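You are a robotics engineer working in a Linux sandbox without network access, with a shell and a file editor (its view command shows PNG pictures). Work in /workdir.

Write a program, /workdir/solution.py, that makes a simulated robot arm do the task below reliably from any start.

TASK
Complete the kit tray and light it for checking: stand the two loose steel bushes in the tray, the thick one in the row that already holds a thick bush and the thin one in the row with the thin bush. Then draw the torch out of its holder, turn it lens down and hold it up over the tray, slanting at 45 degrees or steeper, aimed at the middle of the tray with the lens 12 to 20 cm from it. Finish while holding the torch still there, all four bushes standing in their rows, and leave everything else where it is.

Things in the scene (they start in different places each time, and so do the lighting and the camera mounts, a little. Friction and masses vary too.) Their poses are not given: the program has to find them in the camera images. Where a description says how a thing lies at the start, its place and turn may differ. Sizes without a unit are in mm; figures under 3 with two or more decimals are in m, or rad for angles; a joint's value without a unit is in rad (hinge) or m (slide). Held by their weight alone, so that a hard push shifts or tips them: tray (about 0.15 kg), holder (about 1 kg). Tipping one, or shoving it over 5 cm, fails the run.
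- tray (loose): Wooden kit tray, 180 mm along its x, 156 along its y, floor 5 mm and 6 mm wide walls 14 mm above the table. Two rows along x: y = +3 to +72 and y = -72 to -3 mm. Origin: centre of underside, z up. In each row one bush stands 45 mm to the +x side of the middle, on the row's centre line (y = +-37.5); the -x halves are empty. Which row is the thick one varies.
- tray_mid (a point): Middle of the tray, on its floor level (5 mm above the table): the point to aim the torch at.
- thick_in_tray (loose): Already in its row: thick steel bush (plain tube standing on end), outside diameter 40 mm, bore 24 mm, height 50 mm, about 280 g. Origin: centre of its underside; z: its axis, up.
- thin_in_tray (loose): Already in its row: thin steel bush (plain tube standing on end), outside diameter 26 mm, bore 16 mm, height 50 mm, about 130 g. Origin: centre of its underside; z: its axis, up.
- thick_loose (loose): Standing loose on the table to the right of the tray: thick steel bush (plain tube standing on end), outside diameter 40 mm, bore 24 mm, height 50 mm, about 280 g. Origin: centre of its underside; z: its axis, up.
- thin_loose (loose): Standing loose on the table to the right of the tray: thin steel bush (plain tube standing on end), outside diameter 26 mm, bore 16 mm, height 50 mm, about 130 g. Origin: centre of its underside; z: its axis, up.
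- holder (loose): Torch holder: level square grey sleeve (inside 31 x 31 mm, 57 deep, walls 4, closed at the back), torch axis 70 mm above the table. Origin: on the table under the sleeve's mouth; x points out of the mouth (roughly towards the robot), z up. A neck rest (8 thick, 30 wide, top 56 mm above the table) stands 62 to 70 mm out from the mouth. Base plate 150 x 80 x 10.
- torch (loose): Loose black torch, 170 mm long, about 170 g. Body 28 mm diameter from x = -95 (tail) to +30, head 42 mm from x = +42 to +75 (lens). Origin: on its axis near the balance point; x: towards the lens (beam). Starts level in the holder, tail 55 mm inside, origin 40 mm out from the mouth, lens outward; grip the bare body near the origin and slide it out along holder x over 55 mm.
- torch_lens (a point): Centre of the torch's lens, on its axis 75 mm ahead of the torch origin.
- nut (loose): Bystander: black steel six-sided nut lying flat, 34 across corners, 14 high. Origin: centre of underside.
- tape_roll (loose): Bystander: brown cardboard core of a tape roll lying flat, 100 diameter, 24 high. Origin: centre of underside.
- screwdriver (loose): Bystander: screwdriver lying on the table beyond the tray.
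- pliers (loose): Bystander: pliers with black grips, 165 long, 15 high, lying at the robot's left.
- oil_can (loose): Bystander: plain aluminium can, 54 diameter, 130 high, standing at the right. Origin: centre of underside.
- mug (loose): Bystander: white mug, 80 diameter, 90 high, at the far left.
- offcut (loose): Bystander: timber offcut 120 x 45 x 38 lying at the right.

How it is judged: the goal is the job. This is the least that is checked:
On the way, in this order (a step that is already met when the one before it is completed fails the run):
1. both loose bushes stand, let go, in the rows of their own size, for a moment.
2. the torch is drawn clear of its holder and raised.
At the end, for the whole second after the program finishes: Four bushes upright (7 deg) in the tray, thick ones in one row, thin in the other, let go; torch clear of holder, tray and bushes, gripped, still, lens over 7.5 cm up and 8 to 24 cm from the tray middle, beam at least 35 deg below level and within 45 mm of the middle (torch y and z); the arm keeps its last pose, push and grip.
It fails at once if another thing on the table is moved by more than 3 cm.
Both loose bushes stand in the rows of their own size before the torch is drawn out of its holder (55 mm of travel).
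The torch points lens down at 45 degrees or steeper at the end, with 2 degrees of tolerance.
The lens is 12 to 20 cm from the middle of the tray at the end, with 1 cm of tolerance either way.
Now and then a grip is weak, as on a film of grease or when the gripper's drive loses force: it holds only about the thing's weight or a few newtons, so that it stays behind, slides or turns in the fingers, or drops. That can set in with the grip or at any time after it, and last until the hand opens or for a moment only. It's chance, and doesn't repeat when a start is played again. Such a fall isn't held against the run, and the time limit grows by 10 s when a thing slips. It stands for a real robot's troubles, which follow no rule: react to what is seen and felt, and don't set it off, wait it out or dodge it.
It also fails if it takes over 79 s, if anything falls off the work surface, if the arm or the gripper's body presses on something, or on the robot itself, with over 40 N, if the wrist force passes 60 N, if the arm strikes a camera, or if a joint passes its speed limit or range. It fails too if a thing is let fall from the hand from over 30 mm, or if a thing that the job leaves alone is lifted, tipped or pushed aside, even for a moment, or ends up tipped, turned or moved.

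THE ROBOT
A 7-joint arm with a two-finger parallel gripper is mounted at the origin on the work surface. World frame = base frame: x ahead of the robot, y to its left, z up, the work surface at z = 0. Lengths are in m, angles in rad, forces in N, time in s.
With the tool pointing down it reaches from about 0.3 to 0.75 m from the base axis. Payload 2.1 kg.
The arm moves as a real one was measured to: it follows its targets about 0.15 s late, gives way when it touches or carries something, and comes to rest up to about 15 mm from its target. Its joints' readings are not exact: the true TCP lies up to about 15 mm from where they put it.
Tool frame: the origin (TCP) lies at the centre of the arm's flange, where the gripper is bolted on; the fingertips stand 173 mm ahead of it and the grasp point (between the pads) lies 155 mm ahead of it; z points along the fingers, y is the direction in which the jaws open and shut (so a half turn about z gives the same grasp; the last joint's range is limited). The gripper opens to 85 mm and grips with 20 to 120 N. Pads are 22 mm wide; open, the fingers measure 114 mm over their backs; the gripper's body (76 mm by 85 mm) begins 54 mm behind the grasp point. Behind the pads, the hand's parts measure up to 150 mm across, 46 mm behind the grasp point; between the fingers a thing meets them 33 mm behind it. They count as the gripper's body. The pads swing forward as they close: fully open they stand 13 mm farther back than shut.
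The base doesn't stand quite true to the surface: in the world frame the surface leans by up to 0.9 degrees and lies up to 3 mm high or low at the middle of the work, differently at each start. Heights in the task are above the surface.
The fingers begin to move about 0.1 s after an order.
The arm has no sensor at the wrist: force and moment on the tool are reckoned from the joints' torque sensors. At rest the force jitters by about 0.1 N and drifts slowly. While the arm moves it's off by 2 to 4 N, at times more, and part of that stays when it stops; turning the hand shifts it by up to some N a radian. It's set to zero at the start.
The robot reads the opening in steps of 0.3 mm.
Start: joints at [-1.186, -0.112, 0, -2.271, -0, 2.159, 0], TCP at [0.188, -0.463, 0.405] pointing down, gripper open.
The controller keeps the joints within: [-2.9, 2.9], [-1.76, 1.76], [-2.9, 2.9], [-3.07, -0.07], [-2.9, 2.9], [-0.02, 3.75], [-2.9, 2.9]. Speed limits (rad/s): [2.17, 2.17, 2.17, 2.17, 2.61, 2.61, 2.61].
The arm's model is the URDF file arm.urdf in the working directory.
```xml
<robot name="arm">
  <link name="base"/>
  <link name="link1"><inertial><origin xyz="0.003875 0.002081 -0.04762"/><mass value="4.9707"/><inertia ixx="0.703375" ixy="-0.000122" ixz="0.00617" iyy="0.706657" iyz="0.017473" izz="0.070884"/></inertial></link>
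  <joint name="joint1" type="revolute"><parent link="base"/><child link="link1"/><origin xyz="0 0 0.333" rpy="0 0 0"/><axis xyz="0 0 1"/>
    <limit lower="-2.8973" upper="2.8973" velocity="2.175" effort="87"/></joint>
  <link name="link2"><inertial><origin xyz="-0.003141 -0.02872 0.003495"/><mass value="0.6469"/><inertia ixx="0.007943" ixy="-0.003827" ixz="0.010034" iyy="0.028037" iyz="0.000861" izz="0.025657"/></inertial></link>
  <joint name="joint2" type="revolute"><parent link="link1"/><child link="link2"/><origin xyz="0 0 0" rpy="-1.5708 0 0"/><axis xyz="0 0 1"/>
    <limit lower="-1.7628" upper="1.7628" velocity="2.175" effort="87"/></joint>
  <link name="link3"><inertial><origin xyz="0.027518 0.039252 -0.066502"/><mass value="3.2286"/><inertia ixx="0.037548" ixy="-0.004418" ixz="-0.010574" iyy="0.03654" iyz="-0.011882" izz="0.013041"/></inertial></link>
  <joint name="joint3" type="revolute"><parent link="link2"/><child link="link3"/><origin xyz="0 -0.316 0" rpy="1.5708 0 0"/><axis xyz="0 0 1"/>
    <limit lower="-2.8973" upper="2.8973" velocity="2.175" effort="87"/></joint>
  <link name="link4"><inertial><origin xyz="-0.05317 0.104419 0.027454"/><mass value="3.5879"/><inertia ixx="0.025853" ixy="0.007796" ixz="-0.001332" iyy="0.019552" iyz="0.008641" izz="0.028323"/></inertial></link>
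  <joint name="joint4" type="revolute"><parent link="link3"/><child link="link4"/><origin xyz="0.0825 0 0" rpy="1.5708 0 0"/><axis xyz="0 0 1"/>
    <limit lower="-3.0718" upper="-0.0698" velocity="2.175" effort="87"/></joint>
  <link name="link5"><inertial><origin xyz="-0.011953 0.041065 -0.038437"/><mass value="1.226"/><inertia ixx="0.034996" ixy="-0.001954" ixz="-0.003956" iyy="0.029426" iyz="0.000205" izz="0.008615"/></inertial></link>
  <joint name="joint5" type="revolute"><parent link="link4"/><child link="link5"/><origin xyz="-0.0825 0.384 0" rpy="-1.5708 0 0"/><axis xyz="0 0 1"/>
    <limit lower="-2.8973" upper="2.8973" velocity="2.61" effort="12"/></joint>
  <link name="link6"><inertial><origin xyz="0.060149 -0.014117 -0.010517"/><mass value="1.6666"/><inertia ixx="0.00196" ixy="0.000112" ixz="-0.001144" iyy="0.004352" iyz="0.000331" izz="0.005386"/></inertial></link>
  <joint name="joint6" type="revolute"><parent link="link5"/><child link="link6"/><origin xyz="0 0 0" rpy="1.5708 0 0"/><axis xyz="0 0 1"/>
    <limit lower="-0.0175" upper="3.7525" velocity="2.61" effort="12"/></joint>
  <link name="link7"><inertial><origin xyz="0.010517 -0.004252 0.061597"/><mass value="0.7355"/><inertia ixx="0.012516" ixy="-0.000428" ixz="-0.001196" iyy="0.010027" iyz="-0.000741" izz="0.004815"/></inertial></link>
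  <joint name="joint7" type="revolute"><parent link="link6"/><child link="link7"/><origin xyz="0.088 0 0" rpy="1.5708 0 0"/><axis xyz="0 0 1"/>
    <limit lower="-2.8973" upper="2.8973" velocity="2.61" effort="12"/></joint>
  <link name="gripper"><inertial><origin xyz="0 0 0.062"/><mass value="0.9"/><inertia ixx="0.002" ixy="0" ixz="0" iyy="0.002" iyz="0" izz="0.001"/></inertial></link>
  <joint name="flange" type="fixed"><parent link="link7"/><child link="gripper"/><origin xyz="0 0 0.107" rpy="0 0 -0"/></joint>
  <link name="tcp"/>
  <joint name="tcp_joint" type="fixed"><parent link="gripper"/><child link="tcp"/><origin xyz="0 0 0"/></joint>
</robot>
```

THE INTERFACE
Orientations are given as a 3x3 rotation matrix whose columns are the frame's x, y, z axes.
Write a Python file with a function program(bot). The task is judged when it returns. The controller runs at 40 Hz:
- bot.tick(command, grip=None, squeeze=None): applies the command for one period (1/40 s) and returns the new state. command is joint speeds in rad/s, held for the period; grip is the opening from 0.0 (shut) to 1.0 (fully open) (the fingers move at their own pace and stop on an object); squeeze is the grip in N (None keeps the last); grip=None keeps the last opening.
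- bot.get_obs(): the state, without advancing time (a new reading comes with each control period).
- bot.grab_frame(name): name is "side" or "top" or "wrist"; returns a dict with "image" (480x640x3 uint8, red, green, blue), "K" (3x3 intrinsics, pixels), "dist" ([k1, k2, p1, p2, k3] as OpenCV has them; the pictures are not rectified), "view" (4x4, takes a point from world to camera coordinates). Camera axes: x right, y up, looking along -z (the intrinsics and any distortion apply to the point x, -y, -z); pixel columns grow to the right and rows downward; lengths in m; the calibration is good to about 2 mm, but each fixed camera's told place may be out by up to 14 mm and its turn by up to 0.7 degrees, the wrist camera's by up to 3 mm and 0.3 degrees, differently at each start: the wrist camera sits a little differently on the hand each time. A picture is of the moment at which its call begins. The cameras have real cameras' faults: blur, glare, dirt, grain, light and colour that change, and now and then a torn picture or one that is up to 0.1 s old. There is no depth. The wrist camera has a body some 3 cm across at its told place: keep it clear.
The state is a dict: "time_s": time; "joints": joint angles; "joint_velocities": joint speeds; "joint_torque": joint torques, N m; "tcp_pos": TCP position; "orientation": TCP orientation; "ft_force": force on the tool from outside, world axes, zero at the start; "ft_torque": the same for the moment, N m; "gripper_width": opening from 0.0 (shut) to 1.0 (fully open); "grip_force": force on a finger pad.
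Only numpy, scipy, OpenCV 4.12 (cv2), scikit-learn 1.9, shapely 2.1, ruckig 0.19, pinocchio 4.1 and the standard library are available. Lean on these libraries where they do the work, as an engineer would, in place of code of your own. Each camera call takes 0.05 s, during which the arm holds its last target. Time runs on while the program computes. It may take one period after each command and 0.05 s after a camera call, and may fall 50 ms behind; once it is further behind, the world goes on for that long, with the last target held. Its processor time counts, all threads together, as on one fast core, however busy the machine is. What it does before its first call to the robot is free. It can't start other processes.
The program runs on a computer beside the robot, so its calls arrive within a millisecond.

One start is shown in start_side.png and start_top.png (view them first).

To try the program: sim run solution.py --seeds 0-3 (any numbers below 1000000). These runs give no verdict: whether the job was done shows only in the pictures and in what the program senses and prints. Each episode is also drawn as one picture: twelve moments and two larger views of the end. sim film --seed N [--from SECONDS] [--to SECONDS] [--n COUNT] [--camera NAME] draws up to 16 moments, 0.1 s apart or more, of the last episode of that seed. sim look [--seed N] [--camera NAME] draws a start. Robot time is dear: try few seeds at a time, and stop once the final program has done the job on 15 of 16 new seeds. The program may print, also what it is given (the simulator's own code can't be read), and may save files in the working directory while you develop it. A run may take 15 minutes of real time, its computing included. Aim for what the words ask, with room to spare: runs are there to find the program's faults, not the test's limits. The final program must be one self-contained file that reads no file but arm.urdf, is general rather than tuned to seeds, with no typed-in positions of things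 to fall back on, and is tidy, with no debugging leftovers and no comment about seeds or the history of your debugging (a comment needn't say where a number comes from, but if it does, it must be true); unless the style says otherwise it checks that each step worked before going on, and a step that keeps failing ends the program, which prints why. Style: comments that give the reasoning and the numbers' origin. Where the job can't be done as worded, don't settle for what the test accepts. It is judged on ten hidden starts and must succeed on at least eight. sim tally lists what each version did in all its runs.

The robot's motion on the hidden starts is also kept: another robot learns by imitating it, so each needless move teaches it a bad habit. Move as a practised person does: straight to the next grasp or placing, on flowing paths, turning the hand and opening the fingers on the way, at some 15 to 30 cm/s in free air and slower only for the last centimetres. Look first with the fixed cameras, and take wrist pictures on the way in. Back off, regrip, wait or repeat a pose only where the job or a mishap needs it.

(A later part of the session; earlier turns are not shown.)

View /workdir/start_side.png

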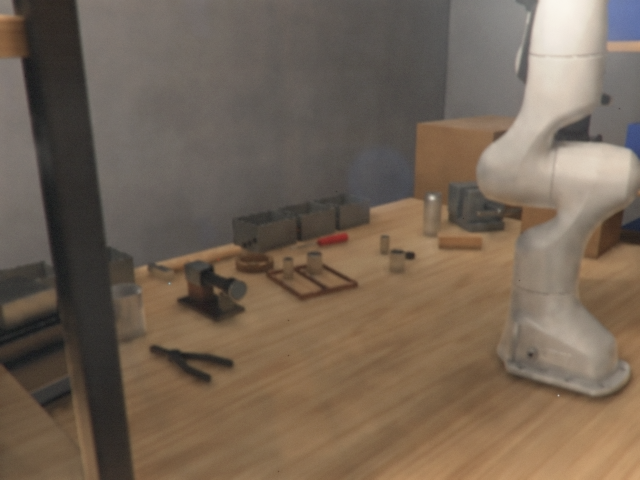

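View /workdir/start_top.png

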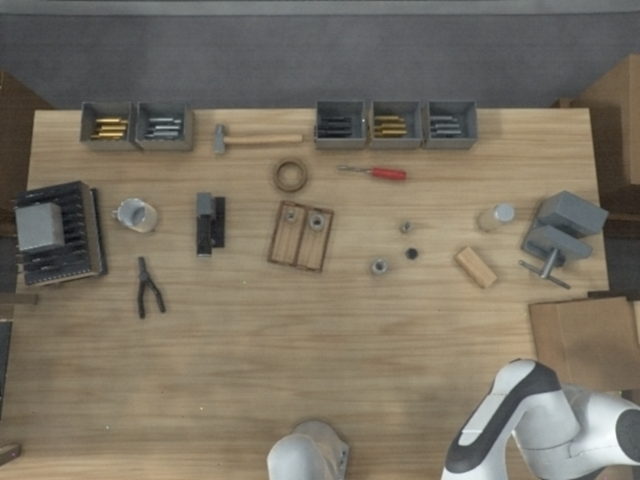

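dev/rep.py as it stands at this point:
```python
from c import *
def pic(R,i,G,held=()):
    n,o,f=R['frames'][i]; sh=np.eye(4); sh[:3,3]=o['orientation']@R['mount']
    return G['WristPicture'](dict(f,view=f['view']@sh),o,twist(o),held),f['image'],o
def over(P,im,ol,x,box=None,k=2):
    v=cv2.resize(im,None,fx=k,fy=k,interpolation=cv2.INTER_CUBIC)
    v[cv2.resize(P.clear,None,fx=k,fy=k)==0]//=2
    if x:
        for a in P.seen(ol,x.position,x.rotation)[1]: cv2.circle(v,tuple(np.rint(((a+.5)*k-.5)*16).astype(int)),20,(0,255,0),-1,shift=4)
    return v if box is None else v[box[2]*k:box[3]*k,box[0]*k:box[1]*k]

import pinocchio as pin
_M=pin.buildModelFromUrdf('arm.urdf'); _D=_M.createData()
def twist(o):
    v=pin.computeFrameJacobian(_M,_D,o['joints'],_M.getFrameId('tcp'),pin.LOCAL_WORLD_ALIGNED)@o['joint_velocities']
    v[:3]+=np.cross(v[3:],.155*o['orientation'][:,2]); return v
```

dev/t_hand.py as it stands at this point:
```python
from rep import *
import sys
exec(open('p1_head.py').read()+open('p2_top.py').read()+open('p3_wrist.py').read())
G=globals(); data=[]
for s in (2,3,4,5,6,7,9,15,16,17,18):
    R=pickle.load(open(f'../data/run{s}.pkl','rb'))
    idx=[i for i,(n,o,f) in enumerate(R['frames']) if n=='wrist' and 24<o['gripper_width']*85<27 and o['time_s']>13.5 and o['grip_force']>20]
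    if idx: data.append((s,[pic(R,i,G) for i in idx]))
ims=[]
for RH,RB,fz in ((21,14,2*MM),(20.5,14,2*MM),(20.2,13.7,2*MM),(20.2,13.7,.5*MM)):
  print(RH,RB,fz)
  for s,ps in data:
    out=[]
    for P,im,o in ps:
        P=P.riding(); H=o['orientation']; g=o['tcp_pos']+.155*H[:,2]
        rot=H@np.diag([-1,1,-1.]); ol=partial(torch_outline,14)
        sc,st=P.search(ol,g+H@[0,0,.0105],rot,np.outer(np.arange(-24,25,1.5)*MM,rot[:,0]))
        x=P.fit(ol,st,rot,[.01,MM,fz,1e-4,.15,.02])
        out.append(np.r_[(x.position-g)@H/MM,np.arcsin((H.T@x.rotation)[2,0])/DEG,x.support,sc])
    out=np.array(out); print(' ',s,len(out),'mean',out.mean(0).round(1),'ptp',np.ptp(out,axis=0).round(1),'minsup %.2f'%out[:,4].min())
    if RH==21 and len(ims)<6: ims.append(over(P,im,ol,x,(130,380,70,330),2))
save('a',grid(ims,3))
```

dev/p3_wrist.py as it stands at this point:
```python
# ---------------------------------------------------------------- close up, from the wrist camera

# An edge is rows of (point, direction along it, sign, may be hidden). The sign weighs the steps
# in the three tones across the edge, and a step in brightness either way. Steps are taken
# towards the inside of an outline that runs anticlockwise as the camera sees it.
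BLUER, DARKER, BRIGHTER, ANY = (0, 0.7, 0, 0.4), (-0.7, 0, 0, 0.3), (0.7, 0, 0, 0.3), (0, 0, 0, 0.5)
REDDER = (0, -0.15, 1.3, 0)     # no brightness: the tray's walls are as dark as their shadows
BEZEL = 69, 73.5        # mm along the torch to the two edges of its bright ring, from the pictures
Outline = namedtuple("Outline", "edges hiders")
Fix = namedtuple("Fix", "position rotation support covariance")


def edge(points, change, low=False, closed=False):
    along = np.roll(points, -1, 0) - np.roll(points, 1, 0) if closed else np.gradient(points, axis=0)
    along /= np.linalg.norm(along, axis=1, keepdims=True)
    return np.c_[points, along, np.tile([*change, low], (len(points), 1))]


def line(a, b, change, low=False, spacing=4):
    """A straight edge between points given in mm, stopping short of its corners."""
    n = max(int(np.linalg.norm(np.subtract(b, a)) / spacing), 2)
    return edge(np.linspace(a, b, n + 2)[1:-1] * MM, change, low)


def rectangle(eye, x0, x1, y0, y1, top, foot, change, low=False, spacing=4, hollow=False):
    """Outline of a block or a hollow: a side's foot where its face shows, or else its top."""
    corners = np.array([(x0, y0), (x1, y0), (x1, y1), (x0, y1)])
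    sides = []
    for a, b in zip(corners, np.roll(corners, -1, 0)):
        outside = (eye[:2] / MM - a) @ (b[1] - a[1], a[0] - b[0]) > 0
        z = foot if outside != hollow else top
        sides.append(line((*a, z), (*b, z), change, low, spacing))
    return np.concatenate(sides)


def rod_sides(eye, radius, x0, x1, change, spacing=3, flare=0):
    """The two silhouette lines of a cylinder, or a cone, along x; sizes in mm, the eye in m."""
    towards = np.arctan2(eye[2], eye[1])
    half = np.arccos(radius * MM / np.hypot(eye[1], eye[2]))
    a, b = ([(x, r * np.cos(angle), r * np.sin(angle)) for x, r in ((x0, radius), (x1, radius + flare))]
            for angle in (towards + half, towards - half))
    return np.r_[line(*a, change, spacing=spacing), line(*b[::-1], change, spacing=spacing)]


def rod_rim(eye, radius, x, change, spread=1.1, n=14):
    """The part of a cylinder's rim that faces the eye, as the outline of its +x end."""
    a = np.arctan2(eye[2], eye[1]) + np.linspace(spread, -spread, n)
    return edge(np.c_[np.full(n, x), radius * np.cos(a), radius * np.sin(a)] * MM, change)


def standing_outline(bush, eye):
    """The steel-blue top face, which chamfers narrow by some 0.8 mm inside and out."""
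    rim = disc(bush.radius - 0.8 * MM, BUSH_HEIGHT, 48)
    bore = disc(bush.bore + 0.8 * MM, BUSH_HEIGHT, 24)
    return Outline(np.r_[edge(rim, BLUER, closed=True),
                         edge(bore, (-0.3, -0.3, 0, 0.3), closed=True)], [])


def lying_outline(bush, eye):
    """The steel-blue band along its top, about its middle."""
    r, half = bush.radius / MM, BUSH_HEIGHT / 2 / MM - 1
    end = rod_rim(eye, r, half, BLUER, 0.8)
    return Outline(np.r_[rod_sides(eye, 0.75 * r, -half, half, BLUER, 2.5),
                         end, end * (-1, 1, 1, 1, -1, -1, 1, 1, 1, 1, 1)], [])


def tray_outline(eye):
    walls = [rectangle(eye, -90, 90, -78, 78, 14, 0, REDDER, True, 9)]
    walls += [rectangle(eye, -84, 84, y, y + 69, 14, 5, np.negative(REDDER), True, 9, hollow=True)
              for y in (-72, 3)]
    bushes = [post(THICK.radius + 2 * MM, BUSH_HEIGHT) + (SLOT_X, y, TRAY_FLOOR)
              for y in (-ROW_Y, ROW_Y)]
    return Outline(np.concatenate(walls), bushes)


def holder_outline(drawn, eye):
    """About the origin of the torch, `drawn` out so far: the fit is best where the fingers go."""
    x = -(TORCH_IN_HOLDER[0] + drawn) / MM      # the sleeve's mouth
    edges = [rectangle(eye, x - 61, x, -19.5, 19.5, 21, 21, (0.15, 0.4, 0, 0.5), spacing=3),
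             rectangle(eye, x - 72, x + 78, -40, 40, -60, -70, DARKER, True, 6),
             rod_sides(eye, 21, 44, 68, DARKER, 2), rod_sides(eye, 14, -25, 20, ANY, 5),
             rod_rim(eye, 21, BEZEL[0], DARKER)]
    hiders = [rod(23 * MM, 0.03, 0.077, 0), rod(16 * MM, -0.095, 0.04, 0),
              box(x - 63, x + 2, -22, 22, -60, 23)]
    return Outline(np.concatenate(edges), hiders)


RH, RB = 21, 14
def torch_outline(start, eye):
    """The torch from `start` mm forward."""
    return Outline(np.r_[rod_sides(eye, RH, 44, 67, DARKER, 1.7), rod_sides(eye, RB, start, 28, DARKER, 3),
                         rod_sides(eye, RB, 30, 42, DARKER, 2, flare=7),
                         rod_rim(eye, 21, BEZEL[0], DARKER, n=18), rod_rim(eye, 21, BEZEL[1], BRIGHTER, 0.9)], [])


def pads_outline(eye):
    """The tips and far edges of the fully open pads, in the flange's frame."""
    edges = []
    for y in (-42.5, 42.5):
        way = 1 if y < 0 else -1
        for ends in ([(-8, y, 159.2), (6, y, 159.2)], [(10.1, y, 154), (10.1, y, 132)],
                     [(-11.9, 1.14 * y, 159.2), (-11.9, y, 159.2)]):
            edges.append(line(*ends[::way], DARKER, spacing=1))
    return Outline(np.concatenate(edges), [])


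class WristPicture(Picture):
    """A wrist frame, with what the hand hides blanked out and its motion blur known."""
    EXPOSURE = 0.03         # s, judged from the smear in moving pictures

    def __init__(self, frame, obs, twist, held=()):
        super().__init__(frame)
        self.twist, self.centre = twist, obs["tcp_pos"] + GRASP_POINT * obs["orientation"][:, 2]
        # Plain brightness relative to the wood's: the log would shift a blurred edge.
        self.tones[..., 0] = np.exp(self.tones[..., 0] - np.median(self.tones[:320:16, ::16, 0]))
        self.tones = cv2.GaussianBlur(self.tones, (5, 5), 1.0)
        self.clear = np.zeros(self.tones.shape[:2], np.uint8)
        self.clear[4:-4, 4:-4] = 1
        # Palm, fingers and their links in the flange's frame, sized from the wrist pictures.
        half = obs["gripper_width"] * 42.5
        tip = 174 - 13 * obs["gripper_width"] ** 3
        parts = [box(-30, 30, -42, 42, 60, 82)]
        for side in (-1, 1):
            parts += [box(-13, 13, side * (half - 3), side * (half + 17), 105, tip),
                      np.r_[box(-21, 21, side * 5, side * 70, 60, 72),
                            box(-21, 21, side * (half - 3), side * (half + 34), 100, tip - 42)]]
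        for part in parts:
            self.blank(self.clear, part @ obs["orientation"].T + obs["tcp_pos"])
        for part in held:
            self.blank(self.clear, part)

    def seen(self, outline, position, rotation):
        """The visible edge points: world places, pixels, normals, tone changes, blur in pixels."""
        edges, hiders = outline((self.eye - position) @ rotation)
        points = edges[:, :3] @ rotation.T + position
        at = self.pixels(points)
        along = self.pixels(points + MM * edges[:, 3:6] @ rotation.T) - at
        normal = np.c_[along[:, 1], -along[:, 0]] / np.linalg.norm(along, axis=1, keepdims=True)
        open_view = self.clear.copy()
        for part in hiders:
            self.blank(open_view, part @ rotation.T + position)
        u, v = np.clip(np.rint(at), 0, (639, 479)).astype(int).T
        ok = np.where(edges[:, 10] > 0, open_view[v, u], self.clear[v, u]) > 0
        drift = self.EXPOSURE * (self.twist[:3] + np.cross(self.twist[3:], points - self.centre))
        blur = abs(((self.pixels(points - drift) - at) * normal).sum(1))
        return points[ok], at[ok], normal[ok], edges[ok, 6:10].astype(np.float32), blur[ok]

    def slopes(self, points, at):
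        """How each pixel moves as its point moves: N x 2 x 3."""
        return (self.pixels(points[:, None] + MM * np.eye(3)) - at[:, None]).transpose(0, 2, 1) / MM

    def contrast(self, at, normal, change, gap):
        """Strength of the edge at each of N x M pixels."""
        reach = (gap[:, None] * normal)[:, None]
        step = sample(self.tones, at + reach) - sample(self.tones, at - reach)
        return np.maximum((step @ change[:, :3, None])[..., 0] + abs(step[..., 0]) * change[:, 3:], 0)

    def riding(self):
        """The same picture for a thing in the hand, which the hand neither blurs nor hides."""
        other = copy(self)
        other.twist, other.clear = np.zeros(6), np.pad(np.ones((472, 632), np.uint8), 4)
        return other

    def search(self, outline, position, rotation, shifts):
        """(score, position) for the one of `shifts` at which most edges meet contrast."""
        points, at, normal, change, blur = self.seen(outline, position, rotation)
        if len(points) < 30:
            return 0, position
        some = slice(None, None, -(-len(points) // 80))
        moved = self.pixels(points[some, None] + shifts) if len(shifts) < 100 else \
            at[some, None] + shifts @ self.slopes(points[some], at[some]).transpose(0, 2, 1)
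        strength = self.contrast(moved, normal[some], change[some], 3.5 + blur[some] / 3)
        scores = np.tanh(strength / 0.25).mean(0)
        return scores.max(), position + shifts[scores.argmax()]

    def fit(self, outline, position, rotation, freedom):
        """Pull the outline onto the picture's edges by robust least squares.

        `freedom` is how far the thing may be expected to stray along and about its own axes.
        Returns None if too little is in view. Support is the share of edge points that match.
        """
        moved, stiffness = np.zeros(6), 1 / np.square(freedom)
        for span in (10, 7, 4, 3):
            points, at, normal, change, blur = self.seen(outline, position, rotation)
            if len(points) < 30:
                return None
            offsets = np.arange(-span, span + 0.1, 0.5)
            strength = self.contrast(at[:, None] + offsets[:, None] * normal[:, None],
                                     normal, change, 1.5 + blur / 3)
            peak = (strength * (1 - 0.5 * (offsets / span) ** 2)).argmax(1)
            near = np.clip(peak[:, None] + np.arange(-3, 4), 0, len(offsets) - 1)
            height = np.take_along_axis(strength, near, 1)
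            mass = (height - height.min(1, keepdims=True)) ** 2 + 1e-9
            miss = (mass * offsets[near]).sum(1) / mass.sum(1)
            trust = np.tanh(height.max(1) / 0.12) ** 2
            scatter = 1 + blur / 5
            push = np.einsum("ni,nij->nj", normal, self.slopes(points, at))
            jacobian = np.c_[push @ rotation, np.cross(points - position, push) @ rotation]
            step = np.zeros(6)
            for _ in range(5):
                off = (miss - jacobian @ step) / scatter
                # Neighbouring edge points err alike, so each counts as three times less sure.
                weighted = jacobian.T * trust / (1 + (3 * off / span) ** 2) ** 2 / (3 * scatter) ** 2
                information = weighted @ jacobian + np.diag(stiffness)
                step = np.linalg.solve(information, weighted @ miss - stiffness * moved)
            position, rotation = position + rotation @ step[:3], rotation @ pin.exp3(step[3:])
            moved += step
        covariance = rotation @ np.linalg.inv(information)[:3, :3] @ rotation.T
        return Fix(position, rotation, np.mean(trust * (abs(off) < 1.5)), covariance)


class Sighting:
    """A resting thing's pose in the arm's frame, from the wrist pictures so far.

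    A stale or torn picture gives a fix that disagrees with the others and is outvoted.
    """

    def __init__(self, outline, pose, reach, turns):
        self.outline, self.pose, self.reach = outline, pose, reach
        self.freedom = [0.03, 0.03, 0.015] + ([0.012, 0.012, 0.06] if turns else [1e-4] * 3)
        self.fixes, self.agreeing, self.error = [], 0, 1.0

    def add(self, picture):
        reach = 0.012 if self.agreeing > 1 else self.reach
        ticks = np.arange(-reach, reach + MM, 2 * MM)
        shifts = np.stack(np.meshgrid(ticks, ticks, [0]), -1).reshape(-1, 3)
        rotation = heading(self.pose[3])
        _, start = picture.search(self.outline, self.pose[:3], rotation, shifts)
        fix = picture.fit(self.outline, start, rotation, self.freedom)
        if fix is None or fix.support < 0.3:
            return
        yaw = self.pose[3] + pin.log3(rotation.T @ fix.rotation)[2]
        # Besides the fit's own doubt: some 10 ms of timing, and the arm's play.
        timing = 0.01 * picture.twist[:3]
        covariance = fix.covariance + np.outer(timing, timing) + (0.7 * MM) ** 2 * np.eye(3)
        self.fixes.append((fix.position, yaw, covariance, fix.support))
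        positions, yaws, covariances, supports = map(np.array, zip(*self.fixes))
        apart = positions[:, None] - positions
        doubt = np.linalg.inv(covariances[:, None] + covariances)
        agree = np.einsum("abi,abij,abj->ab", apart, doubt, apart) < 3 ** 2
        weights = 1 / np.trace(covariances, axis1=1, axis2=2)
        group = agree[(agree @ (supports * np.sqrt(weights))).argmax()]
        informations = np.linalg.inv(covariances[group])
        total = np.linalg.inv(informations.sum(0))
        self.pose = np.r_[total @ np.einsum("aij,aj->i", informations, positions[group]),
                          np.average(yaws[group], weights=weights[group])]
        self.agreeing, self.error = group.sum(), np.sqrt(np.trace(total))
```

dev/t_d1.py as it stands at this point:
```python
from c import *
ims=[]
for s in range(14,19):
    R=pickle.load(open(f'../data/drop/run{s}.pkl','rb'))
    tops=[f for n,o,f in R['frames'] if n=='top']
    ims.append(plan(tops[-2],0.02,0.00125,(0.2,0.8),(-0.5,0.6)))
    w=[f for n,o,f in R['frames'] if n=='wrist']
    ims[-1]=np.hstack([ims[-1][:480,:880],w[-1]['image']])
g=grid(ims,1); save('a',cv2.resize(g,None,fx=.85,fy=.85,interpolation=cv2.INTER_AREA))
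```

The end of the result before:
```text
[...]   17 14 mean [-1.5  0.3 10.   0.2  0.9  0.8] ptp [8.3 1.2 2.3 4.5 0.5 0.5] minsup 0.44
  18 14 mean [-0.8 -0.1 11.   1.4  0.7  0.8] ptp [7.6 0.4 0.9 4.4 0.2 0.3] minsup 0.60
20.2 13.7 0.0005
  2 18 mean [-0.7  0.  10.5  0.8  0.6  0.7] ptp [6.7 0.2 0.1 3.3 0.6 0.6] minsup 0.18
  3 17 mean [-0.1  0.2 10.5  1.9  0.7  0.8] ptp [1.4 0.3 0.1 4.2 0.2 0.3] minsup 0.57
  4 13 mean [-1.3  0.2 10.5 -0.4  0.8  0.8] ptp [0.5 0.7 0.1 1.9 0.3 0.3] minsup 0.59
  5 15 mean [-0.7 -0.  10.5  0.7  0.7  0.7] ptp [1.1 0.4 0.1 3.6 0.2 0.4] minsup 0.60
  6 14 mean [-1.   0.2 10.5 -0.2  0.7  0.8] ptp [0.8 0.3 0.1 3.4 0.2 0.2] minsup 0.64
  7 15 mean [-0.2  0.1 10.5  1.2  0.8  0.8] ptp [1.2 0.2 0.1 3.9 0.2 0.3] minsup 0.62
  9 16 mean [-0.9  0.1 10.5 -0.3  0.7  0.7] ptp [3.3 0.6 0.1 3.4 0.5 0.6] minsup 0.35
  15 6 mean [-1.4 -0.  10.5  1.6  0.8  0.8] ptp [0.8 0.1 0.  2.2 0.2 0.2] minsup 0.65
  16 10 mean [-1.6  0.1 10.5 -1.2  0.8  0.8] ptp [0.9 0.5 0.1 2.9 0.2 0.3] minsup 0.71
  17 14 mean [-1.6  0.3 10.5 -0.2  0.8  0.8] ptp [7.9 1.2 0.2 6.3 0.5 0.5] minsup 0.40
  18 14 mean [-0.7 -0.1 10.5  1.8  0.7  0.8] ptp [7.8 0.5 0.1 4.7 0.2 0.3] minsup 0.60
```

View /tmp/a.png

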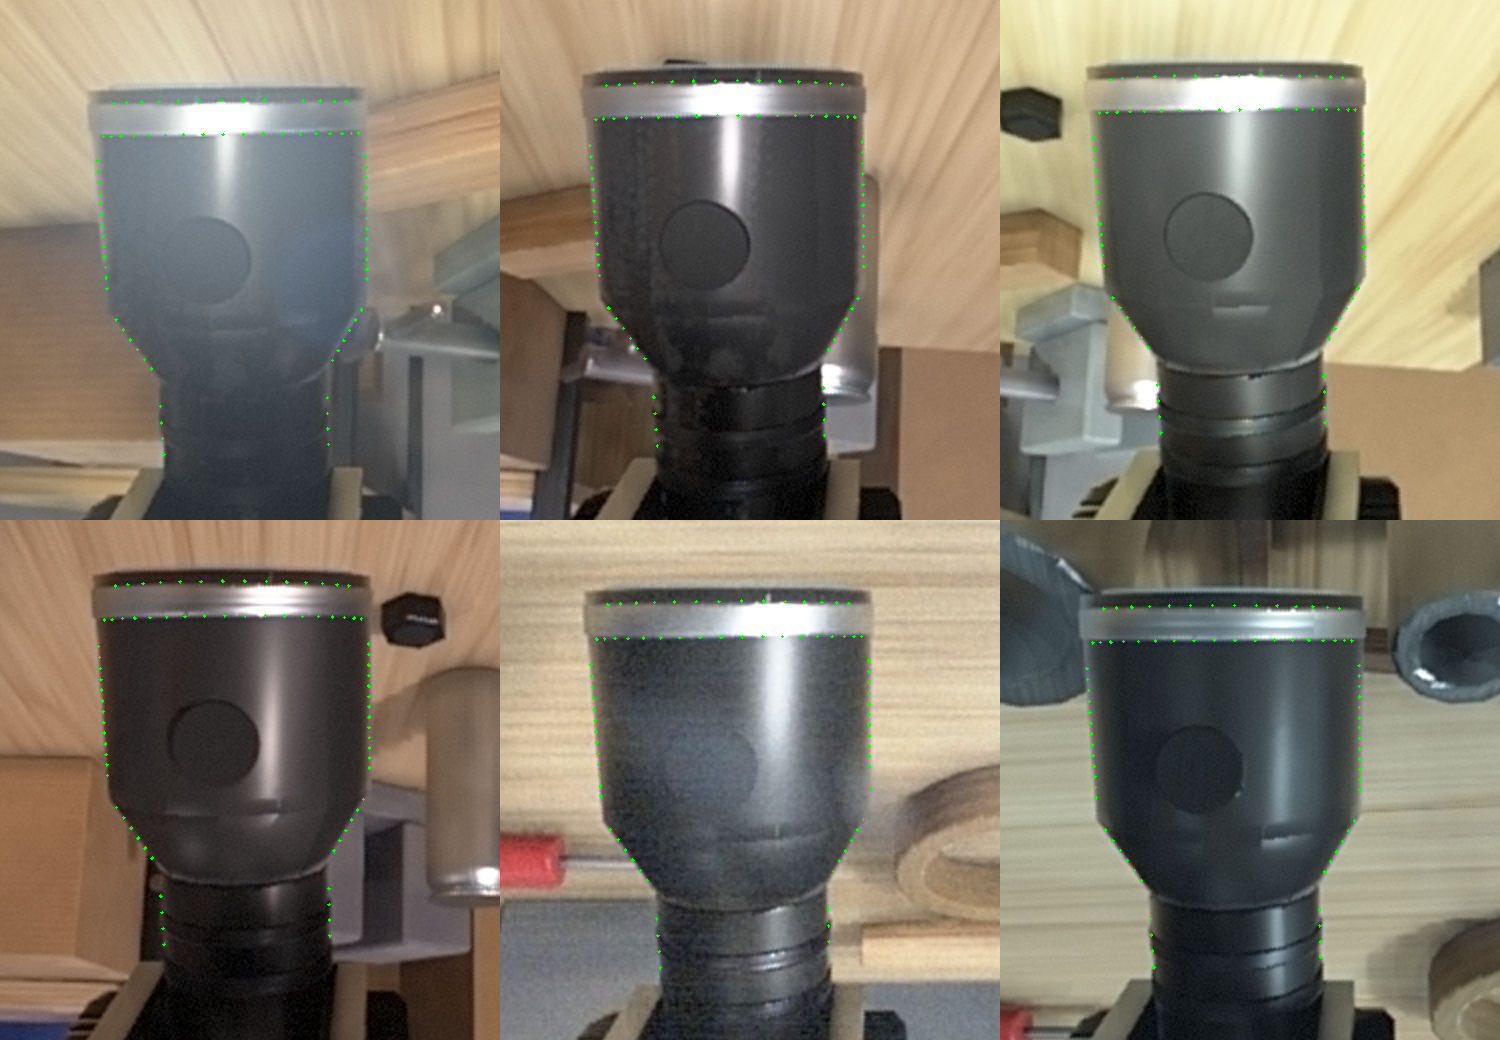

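```bash
cd /workdir/dev; python3 - <<'E'
s=open('p3_wrist.py').read()
a=s.index('RH, RB = 21, 14'); b=s.index('def pads_outline')
s=s[:a]+'''def torch_outline(start, eye):
    """The torch from `start` mm forward. A glint along its sides makes it look a little slim."""
    head, body = 20.3, 13.8
    edges = [rod_sides(eye, body, start, 28, DARKER, 3), rod_sides(eye, body, 30, 42, DARKER, 2, head - body),
             rod_sides(eye, head, 44, 67, DARKER, 1.7),
             rod_rim(eye, 21, BEZEL[0], DARKER, n=18), rod_rim(eye, 21, BEZEL[1], BRIGHTER, 0.9)]
    return Outline(np.concatenate(edges), [])


'''+s[b:]
a=s.index('class Sighting')
s=s[:a]+'''class Sighting:
    """A resting thing's pose in the arm's frame, from the wrist pictures so far.

    It is sought within `reach` of where it is expected, and may be turned by `turn` and dipped
    by `tilt`. A stale or torn picture gives a fix that disagrees with the others and is outvoted.
    """

    def __init__(self, outline, pose, reach, turn=1e-4, tilt=1e-4, dip=0.0):
        self.outline, self.pose, self.dip, self.reach = outline, pose, dip, reach
        self.freedom = [0.03, 0.03, 0.015, min(tilt, LEAN), tilt, turn]
        self.fixes, self.agreeing, self.error = [], 0, 1.0

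    def add(self, picture):
        reach = min(0.012 if self.agreeing > 1 else 1, self.reach)
        ticks = np.arange(-reach, reach + MM, 2 * MM)
        shifts = np.stack(np.meshgrid(ticks, ticks, [0]), -1).reshape(-1, 3)
        rotation = heading(self.pose[3], self.dip)
        _, start = picture.search(self.outline, self.pose[:3], rotation, shifts)
        fix = picture.fit(self.outline, start, rotation, self.freedom)
        if fix is None or fix.support < 0.3:
            return
        angles = (self.dip, self.pose[3]) + pin.log3(rotation.T @ fix.rotation)[1:]
        # Besides the fit's own doubt: some 10 ms of timing, and the arm's play.
        timing = 0.01 * picture.twist[:3]
        covariance = fix.covariance + np.outer(timing, timing) + (0.7 * MM) ** 2 * np.eye(3)
        self.fixes.append((fix.position, angles, covariance, fix.support))
        positions, angles, covariances, supports = map(np.array, zip(*self.fixes))
        apart = positions[:, None] - positions
        doubt = np.linalg.inv(covariances[:, None] + covariances)
        agree = np.einsum("abi,abij,abj->ab", apart, doubt, apart) < 3 ** 2
        weights = 1 / np.trace(covariances, axis1=1, axis2=2)
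        group = agree[(agree @ (supports * np.sqrt(weights))).argmax()]
        informations = np.linalg.inv(covariances[group])
        total = np.linalg.inv(informations.sum(0))
        self.dip, yaw = np.average(angles[group], 0, weights[group])
        self.pose = np.r_[total @ np.einsum("aij,aj->i", informations, positions[group]), yaw]
        self.agreeing, self.error = group.sum(), np.sqrt(np.trace(total))


'''
s=s.replace('''Outline = namedtuple''','''LEAN = 0.012            # how far from level the bench may seem to the arm
Outline = namedtuple''')
open('p3_wrist.py','w').write(s)
E
cat > t_hand.py <<'E'
from rep import *
import sys
exec(open('p1_head.py').read()+open('p2_top.py').read()+open('p3_wrist.py').read())
G=globals()
for s in (2,3,4,5,6,7,9,15,16,17,18):
    R=pickle.load(open(f'../data/run{s}.pkl','rb'))
    idx=[i for i,(n,o,f) in enumerate(R['frames']) if n=='wrist' and 24<o['gripper_width']*85<27 and o['time_s']>13.5 and o['grip_force']>20]
    for off in (0,6,12):
      out=[]
      for i in idx:
        P,im,o=pic(R,i,G)
        P=P.riding(); H=o['orientation']; g=o['tcp_pos']+.155*H[:,2]
        rot=H@np.diag([-1,1,-1.]); ol=partial(torch_outline,14); p=g+H@[off*MM,0,.0105]
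        sc,st=P.search(ol,p,rot,np.outer(np.arange(-24,25,1.5)*MM,rot[:,0]))
        xs=[P.fit(ol,a,rot,[.01,MM,2*MM,1e-4,.15,.02]) for a in (p,st)]
        x=xs[0] if xs[0].support>xs[1].support-.1 else xs[1]
        out.append(np.r_[(x.position-g)@H/MM,np.arcsin((H.T@x.rotation)[2,0])/DEG,x.support,np.linalg.norm(x.position+.075*x.rotation[:,0]-g-H@[-.075,0,.0105])/MM])
      out=np.array(out); print(s if off==0 else '   ',len(out),'mean',out.mean(0).round(1),'ptp',np.ptp(out,axis=0).round(1),'minsup',np.sort(out[:,4])[:3].round(2),'lens',np.sort(out[:,5])[-3:].round(1))
E
python3 t_hand.py
cat > t_ly.py <<'E'
from rep import *
exec(open('p1_head.py').read()+open('p2_top.py').read()+open('p3_wrist.py').read())
G=globals()
class B:
    def __init__(s,fs): s.fs=list(fs)
    def grab_frame(s,n): return s.fs.pop(0)
ims=[]
for s,name,t0,t1 in ((10,'thin bush',13.9,15.5),(12,'thick bush',13.5,15),(14,'torch',17,20),(15,'torch',16.9,20)):
    R=pickle.load(open(f'../data/drop/run{s}.pkl','rb'))
    tops=[f for n,o,f in R['frames'] if n=='top']
    p0=top_picture(B(tops[:3])); things,slots=survey(p0)
    first=[n for n in R['notes'] if n[3] is not None]; 
    e=[n for n in R['notes'] if R['frames'][n[0]][1]['time_s']<4][-1][4]
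    bias=min((e[:3]-things[b.name].pose[:3] for b in (THICK,THIN)),key=np.linalg.norm)
    bench=empty_bench(p0,[things[b.name] for b in slots])
    for b in (THICK,THIN): del things[b.name]
    find_again(top_picture(B(tops[-3:])),bench,things,slots,s>=14)
    th=things[name]; pose=th.pose+np.r_[bias,0]; pose[2]+=th.look.height
    if name=='torch':
        if s==14: pose[2]+=.03
        S=Sighting(partial(torch_outline,-90),pose,.03,.1,.15,.3 if s==14 else TORCH_LYING_DIP)
    else: S=Sighting(partial(lying_outline,THIN if 'thin' in name else THICK),pose,.02,.15)
    print(s,'start',(pose*[1e3,1e3,1e3,1/DEG]).round(1))
    for i,(n,o,f) in enumerate(R['frames']):
        if n=='wrist' and t0<o['time_s']<t1:
            P,im,o=pic(R,i,G); k=len(S.fixes); S.add(P)
            print('  ',len(S.fixes)>k and ((S.fixes[-1][0]*1e3).round(1),(S.fixes[-1][1]/DEG).round(1),round(float(S.fixes[-1][3]),2)),S.agreeing,'%.1f'%(S.error*1e3))
            x=Fix(S.pose[:3],heading(S.pose[3],S.dip),0,0); u=P.pixels(S.pose[:3]).astype(int); v=over(P,im,S.outline,x)
            v=np.pad(v,((300,300),(300,300),(0,0))); ims.append(v[2*u[1]+100:2*u[1]+500,2*u[0]+100:2*u[0]+500])
save('a',grid(ims,4))
E
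python3 t_ly.py
```

View /tmp/a.png

```text
2 18 mean [-0.5  0.1 10.8  1.2  0.7  2.3] ptp [6.8 0.2 0.8 3.4 0.6 6. ] minsup [0.18 0.5  0.54] lens [4.1 4.1 6.5]
    18 mean [-0.4  0.1 10.9  0.9  0.6  2.1] ptp [6.8 0.2 0.8 3.4 0.6 6.2] minsup [0.18 0.5  0.54] lens [4.1 4.1 6.5]
    18 mean [-0.5  0.1 10.8  1.2  0.7  2.3] ptp [6.8 0.2 0.8 3.4 0.6 6. ] minsup [0.18 0.5  0.54] lens [4.1 4.1 6.5]
3 17 mean [ 0.3  0.2 10.9  2.   0.8  3.1] ptp [1.1 0.3 1.  4.6 0.3 5.9] minsup [0.58 0.59 0.64] lens [4.9 6.2 6.7]
    17 mean [ 0.3  0.2 11.1  1.7  0.7  2.9] ptp [1.  0.4 0.7 4.5 0.3 5.8] minsup [0.57 0.58 0.64] lens [4.9 6.2 6.7]
    17 mean [ 0.3  0.2 10.9  2.   0.8  3.1] ptp [1.1 0.3 1.  4.6 0.3 5.9] minsup [0.58 0.59 0.64] lens [4.9 6.2 6.7]
4 13 mean [-1.   0.2 10.4  0.3  0.8  1.4] ptp [0.4 0.7 0.8 2.3 0.3 0.9] minsup [0.61 0.65 0.66] lens [1.6 1.9 2. ]
    13 mean [-1.   0.2 10.5  0.3  0.8  1.4] ptp [0.4 0.7 0.9 2.3 0.3 1. ] minsup [0.61 0.65 0.66] lens [1.8 1.8 2. ]
    13 mean [-1.   0.2 10.4  0.3  0.8  1.4] ptp [0.4 0.7 0.7 2.2 0.3 0.8] minsup [0.61 0.65 0.66] lens [1.6 1.8 2. ]
5 15 mean [-0.6  0.  10.6  1.2  0.8  2. ] ptp [0.8 0.4 1.1 3.3 0.2 3.1] minsup [0.65 0.66 0.66] lens [3.6 3.7 4. ]
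    15 mean [-0.5  0.  10.7  1.1  0.8  2. ] ptp [0.9 0.4 1.  3.5 0.2 3.7] minsup [0.65 0.66 0.66] lens [3.6 3.7 4.3]
    15 mean [-0.6  0.  10.6  1.2  0.8  2. ] ptp [0.8 0.4 1.1 3.3 0.2 3.1] minsup [0.65 0.66 0.66] lens [3.6 3.7 4. ]
6 14 mean [-0.8  0.2 10.3  0.6  0.8  1.8] ptp [0.5 0.3 0.7 2.8 0.3 1.8] minsup [0.68 0.69 0.7 ] lens [2.1 2.2 2.5]
    14 mean [-0.7  0.2 10.3  0.6  0.8  1.7] ptp [0.5 0.3 0.7 2.8 0.3 1.8] minsup [0.68 0.69 0.69] lens [2.  2.1 2.6]
    14 mean [-0.8  0.2 10.3  0.6  0.8  1.7] ptp [0.6 0.3 0.7 2.8 0.3 1.8] minsup [0.68 0.69 0.69] lens [2.  2.2 2.5]
7 15 mean [ 0.   0.1 10.3  1.9  0.8  2.5] ptp [1.1 0.3 1.1 3.3 0.2 4. ] minsup [0.69 0.7  0.72] lens [4.4 4.4 4.6]
    15 mean [ 0.1  0.1 10.3  2.   0.8  2.5] ptp [1.1 0.3 1.1 3.3 0.2 4. ] minsup [0.69 0.7  0.72] lens [4.4 4.5 4.6]
    15 mean [ 0.   0.1 10.3  1.9  0.8  2.5] ptp [1.1 0.3 1.1 3.3 0.2 4. ] minsup [0.69 0.7  0.72] lens [4.4 4.4 4.6]
9 16 mean [-0.6  0.1 10.5  0.2  0.7  1.7] ptp [3.4 0.5 1.1 3.  0.5 3.6] minsup [0.36 0.52 0.54] lens [2.4 2.5 4. ]
    16 mean [-0.6  0.1 10.6  0.2  0.7  1.7] ptp [3.4 0.4 1.  2.9 0.5 3.6] minsup [0.36 0.52 0.54] lens [2.4 2.5 4. ]
    16 mean [-0.6  0.1 10.5  0.2  0.7  1.7] ptp [3.4 0.5 1.1 3.  0.5 3.6] minsup [0.36 0.52 0.54] lens [2.4 2.5 4. ]
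15 6 mean [-1.3  0.  10.6  2.   0.8  3.1] ptp [0.6 0.  0.2 2.  0.3 2. ] minsup [0.66 0.68 0.76] lens [3.6 3.7 3.8]
    6 mean [-1.3  0.  10.7  1.7  0.8  2.9] ptp [0.5 0.1 0.2 2.3 0.2 2.1] minsup [0.67 0.68 0.75] lens [3.6 3.8 3.8]
    6 mean [-1.3  0.  10.6  2.   0.8  3.1] ptp [0.6 0.  0.3 2.  0.3 2. ] minsup [0.67 0.68 0.75] lens [3.6 3.8 3.8]
16 10 mean [-1.3  0.1 10.3 -0.4  0.8  2. ] ptp [0.9 0.4 0.6 2.6 0.2 1.2] minsup [0.71 0.71 0.72] lens [2.3 2.4 2.5]
    10 mean [-1.3  0.1 10.4 -0.4  0.8  2. ] ptp [0.8 0.5 0.6 2.6 0.2 1.2] minsup [0.71 0.71 0.72] lens [2.2 2.3 2.4]
    10 mean [-1.4  0.1 10.3 -0.4  0.8  2. ] ptp [0.9 0.4 0.6 2.6 0.2 1.2] minsup [0.71 0.71 0.71] lens [2.3 2.4 2.5]
17 14 mean [-1.4  0.3 10.   0.7  0.9  2.6] ptp [8.4 1.2 2.4 3.8 0.5 8.7] minsup [0.46 0.82 0.85] lens [3.7 3.8 9.7]
    14 mean [-1.3  0.3 10.   0.8  0.9  2.6] ptp [8.4 1.2 2.5 3.7 0.5 8.7] minsup [0.46 0.82 0.85] lens [3.7 3.8 9.7]
    14 mean [-1.4  0.3 10.   0.7  0.9  2.6] ptp [8.4 1.2 2.4 3.8 0.5 8.6] minsup [0.46 0.81 0.85] lens [3.8 3.9 9.7]
18 14 mean [-0.5 -0.1 10.8  2.1  0.7  3.8] ptp [7.5 0.4 1.  4.4 0.2 6.3] minsup [0.61 0.67 0.67] lens [5.8 6.3 8. ]
    14 mean [-0.5 -0.1 10.8  2.1  0.7  3.8] ptp [7.5 0.4 1.  4.4 0.2 6.3] minsup [0.61 0.66 0.67] lens [5.8 6.2 8.1]
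    14 mean [-0.5 -0.1 10.8  2.1  0.7  3.8] ptp [7.5 0.4 1.  4.4 0.2 6.3] minsup [0.61 0.66 0.67] lens [5.8 6.2 8. ]
10 start [ 536.5 -119.    23.4   80. ]
   (array([ 538.1, -110.7,   32.1]), array([ 0. , 77.8]), 0.84) 1 3.4
   (array([ 538.1, -111.3,   35.5]), array([ 0. , 77.8]), 0.94) 2 2.7
   (array([ 539.4, -113.5,   34. ]), array([ 0. , 77.1]), 0.94) 3 2.5
   (array([ 539.2, -114.8,   34.7]), array([ 0. , 77.9]), 0.86) 4 2.3
12 start [ 557.1 -208.4   26.1  130. ]
   (array([ 556.4, -203. ,   29.4]), array([  0. , 135.6]), 0.69) 1 6.7
   (array([ 558.1, -202.1,   27.7]), array([  0. , 138.3]), 0.7) 2 5.0
   (array([ 557.9, -201.3,   30. ]), array([  0. , 135.8]), 0.68) 3 4.1
   (array([ 555.3, -203.3,   36. ]), array([  0. , 136.8]), 0.58) 4 3.6
14 start [426.4 375.7  51.9 192.5]
   (array([441.1, 383. ,  38.5]), array([ 16.5, 183.5]), 0.78) 1 4.2
   (array([442.2, 382.5,  34.2]), array([ 15.2, 182.7]), 0.8) 2 3.2
   (array([443.1, 382.1,  32.8]), array([ 15. , 182.7]), 0.8) 3 2.8
   (array([443.2, 382.1,  32.9]), array([ 14.4, 182.7]), 0.78) 4 2.5
15 start [487.8 148.8  18.3 185. ]
   (array([498.7, 159.9,  15.2]), array([ -2.5, 185.2]), 0.97) 1 6.0
   (array([499.3, 160.4,  17.3]), array([ -3. , 184.9]), 0.97) 2 3.8
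   (array([499.3, 160.6,  17.7]), array([ -3.2, 184.8]), 0.96) 3 3.0
   (array([499.3, 160.6,  17.6]), array([ -3.2, 184.8]), 0.96) 4 2.5
```

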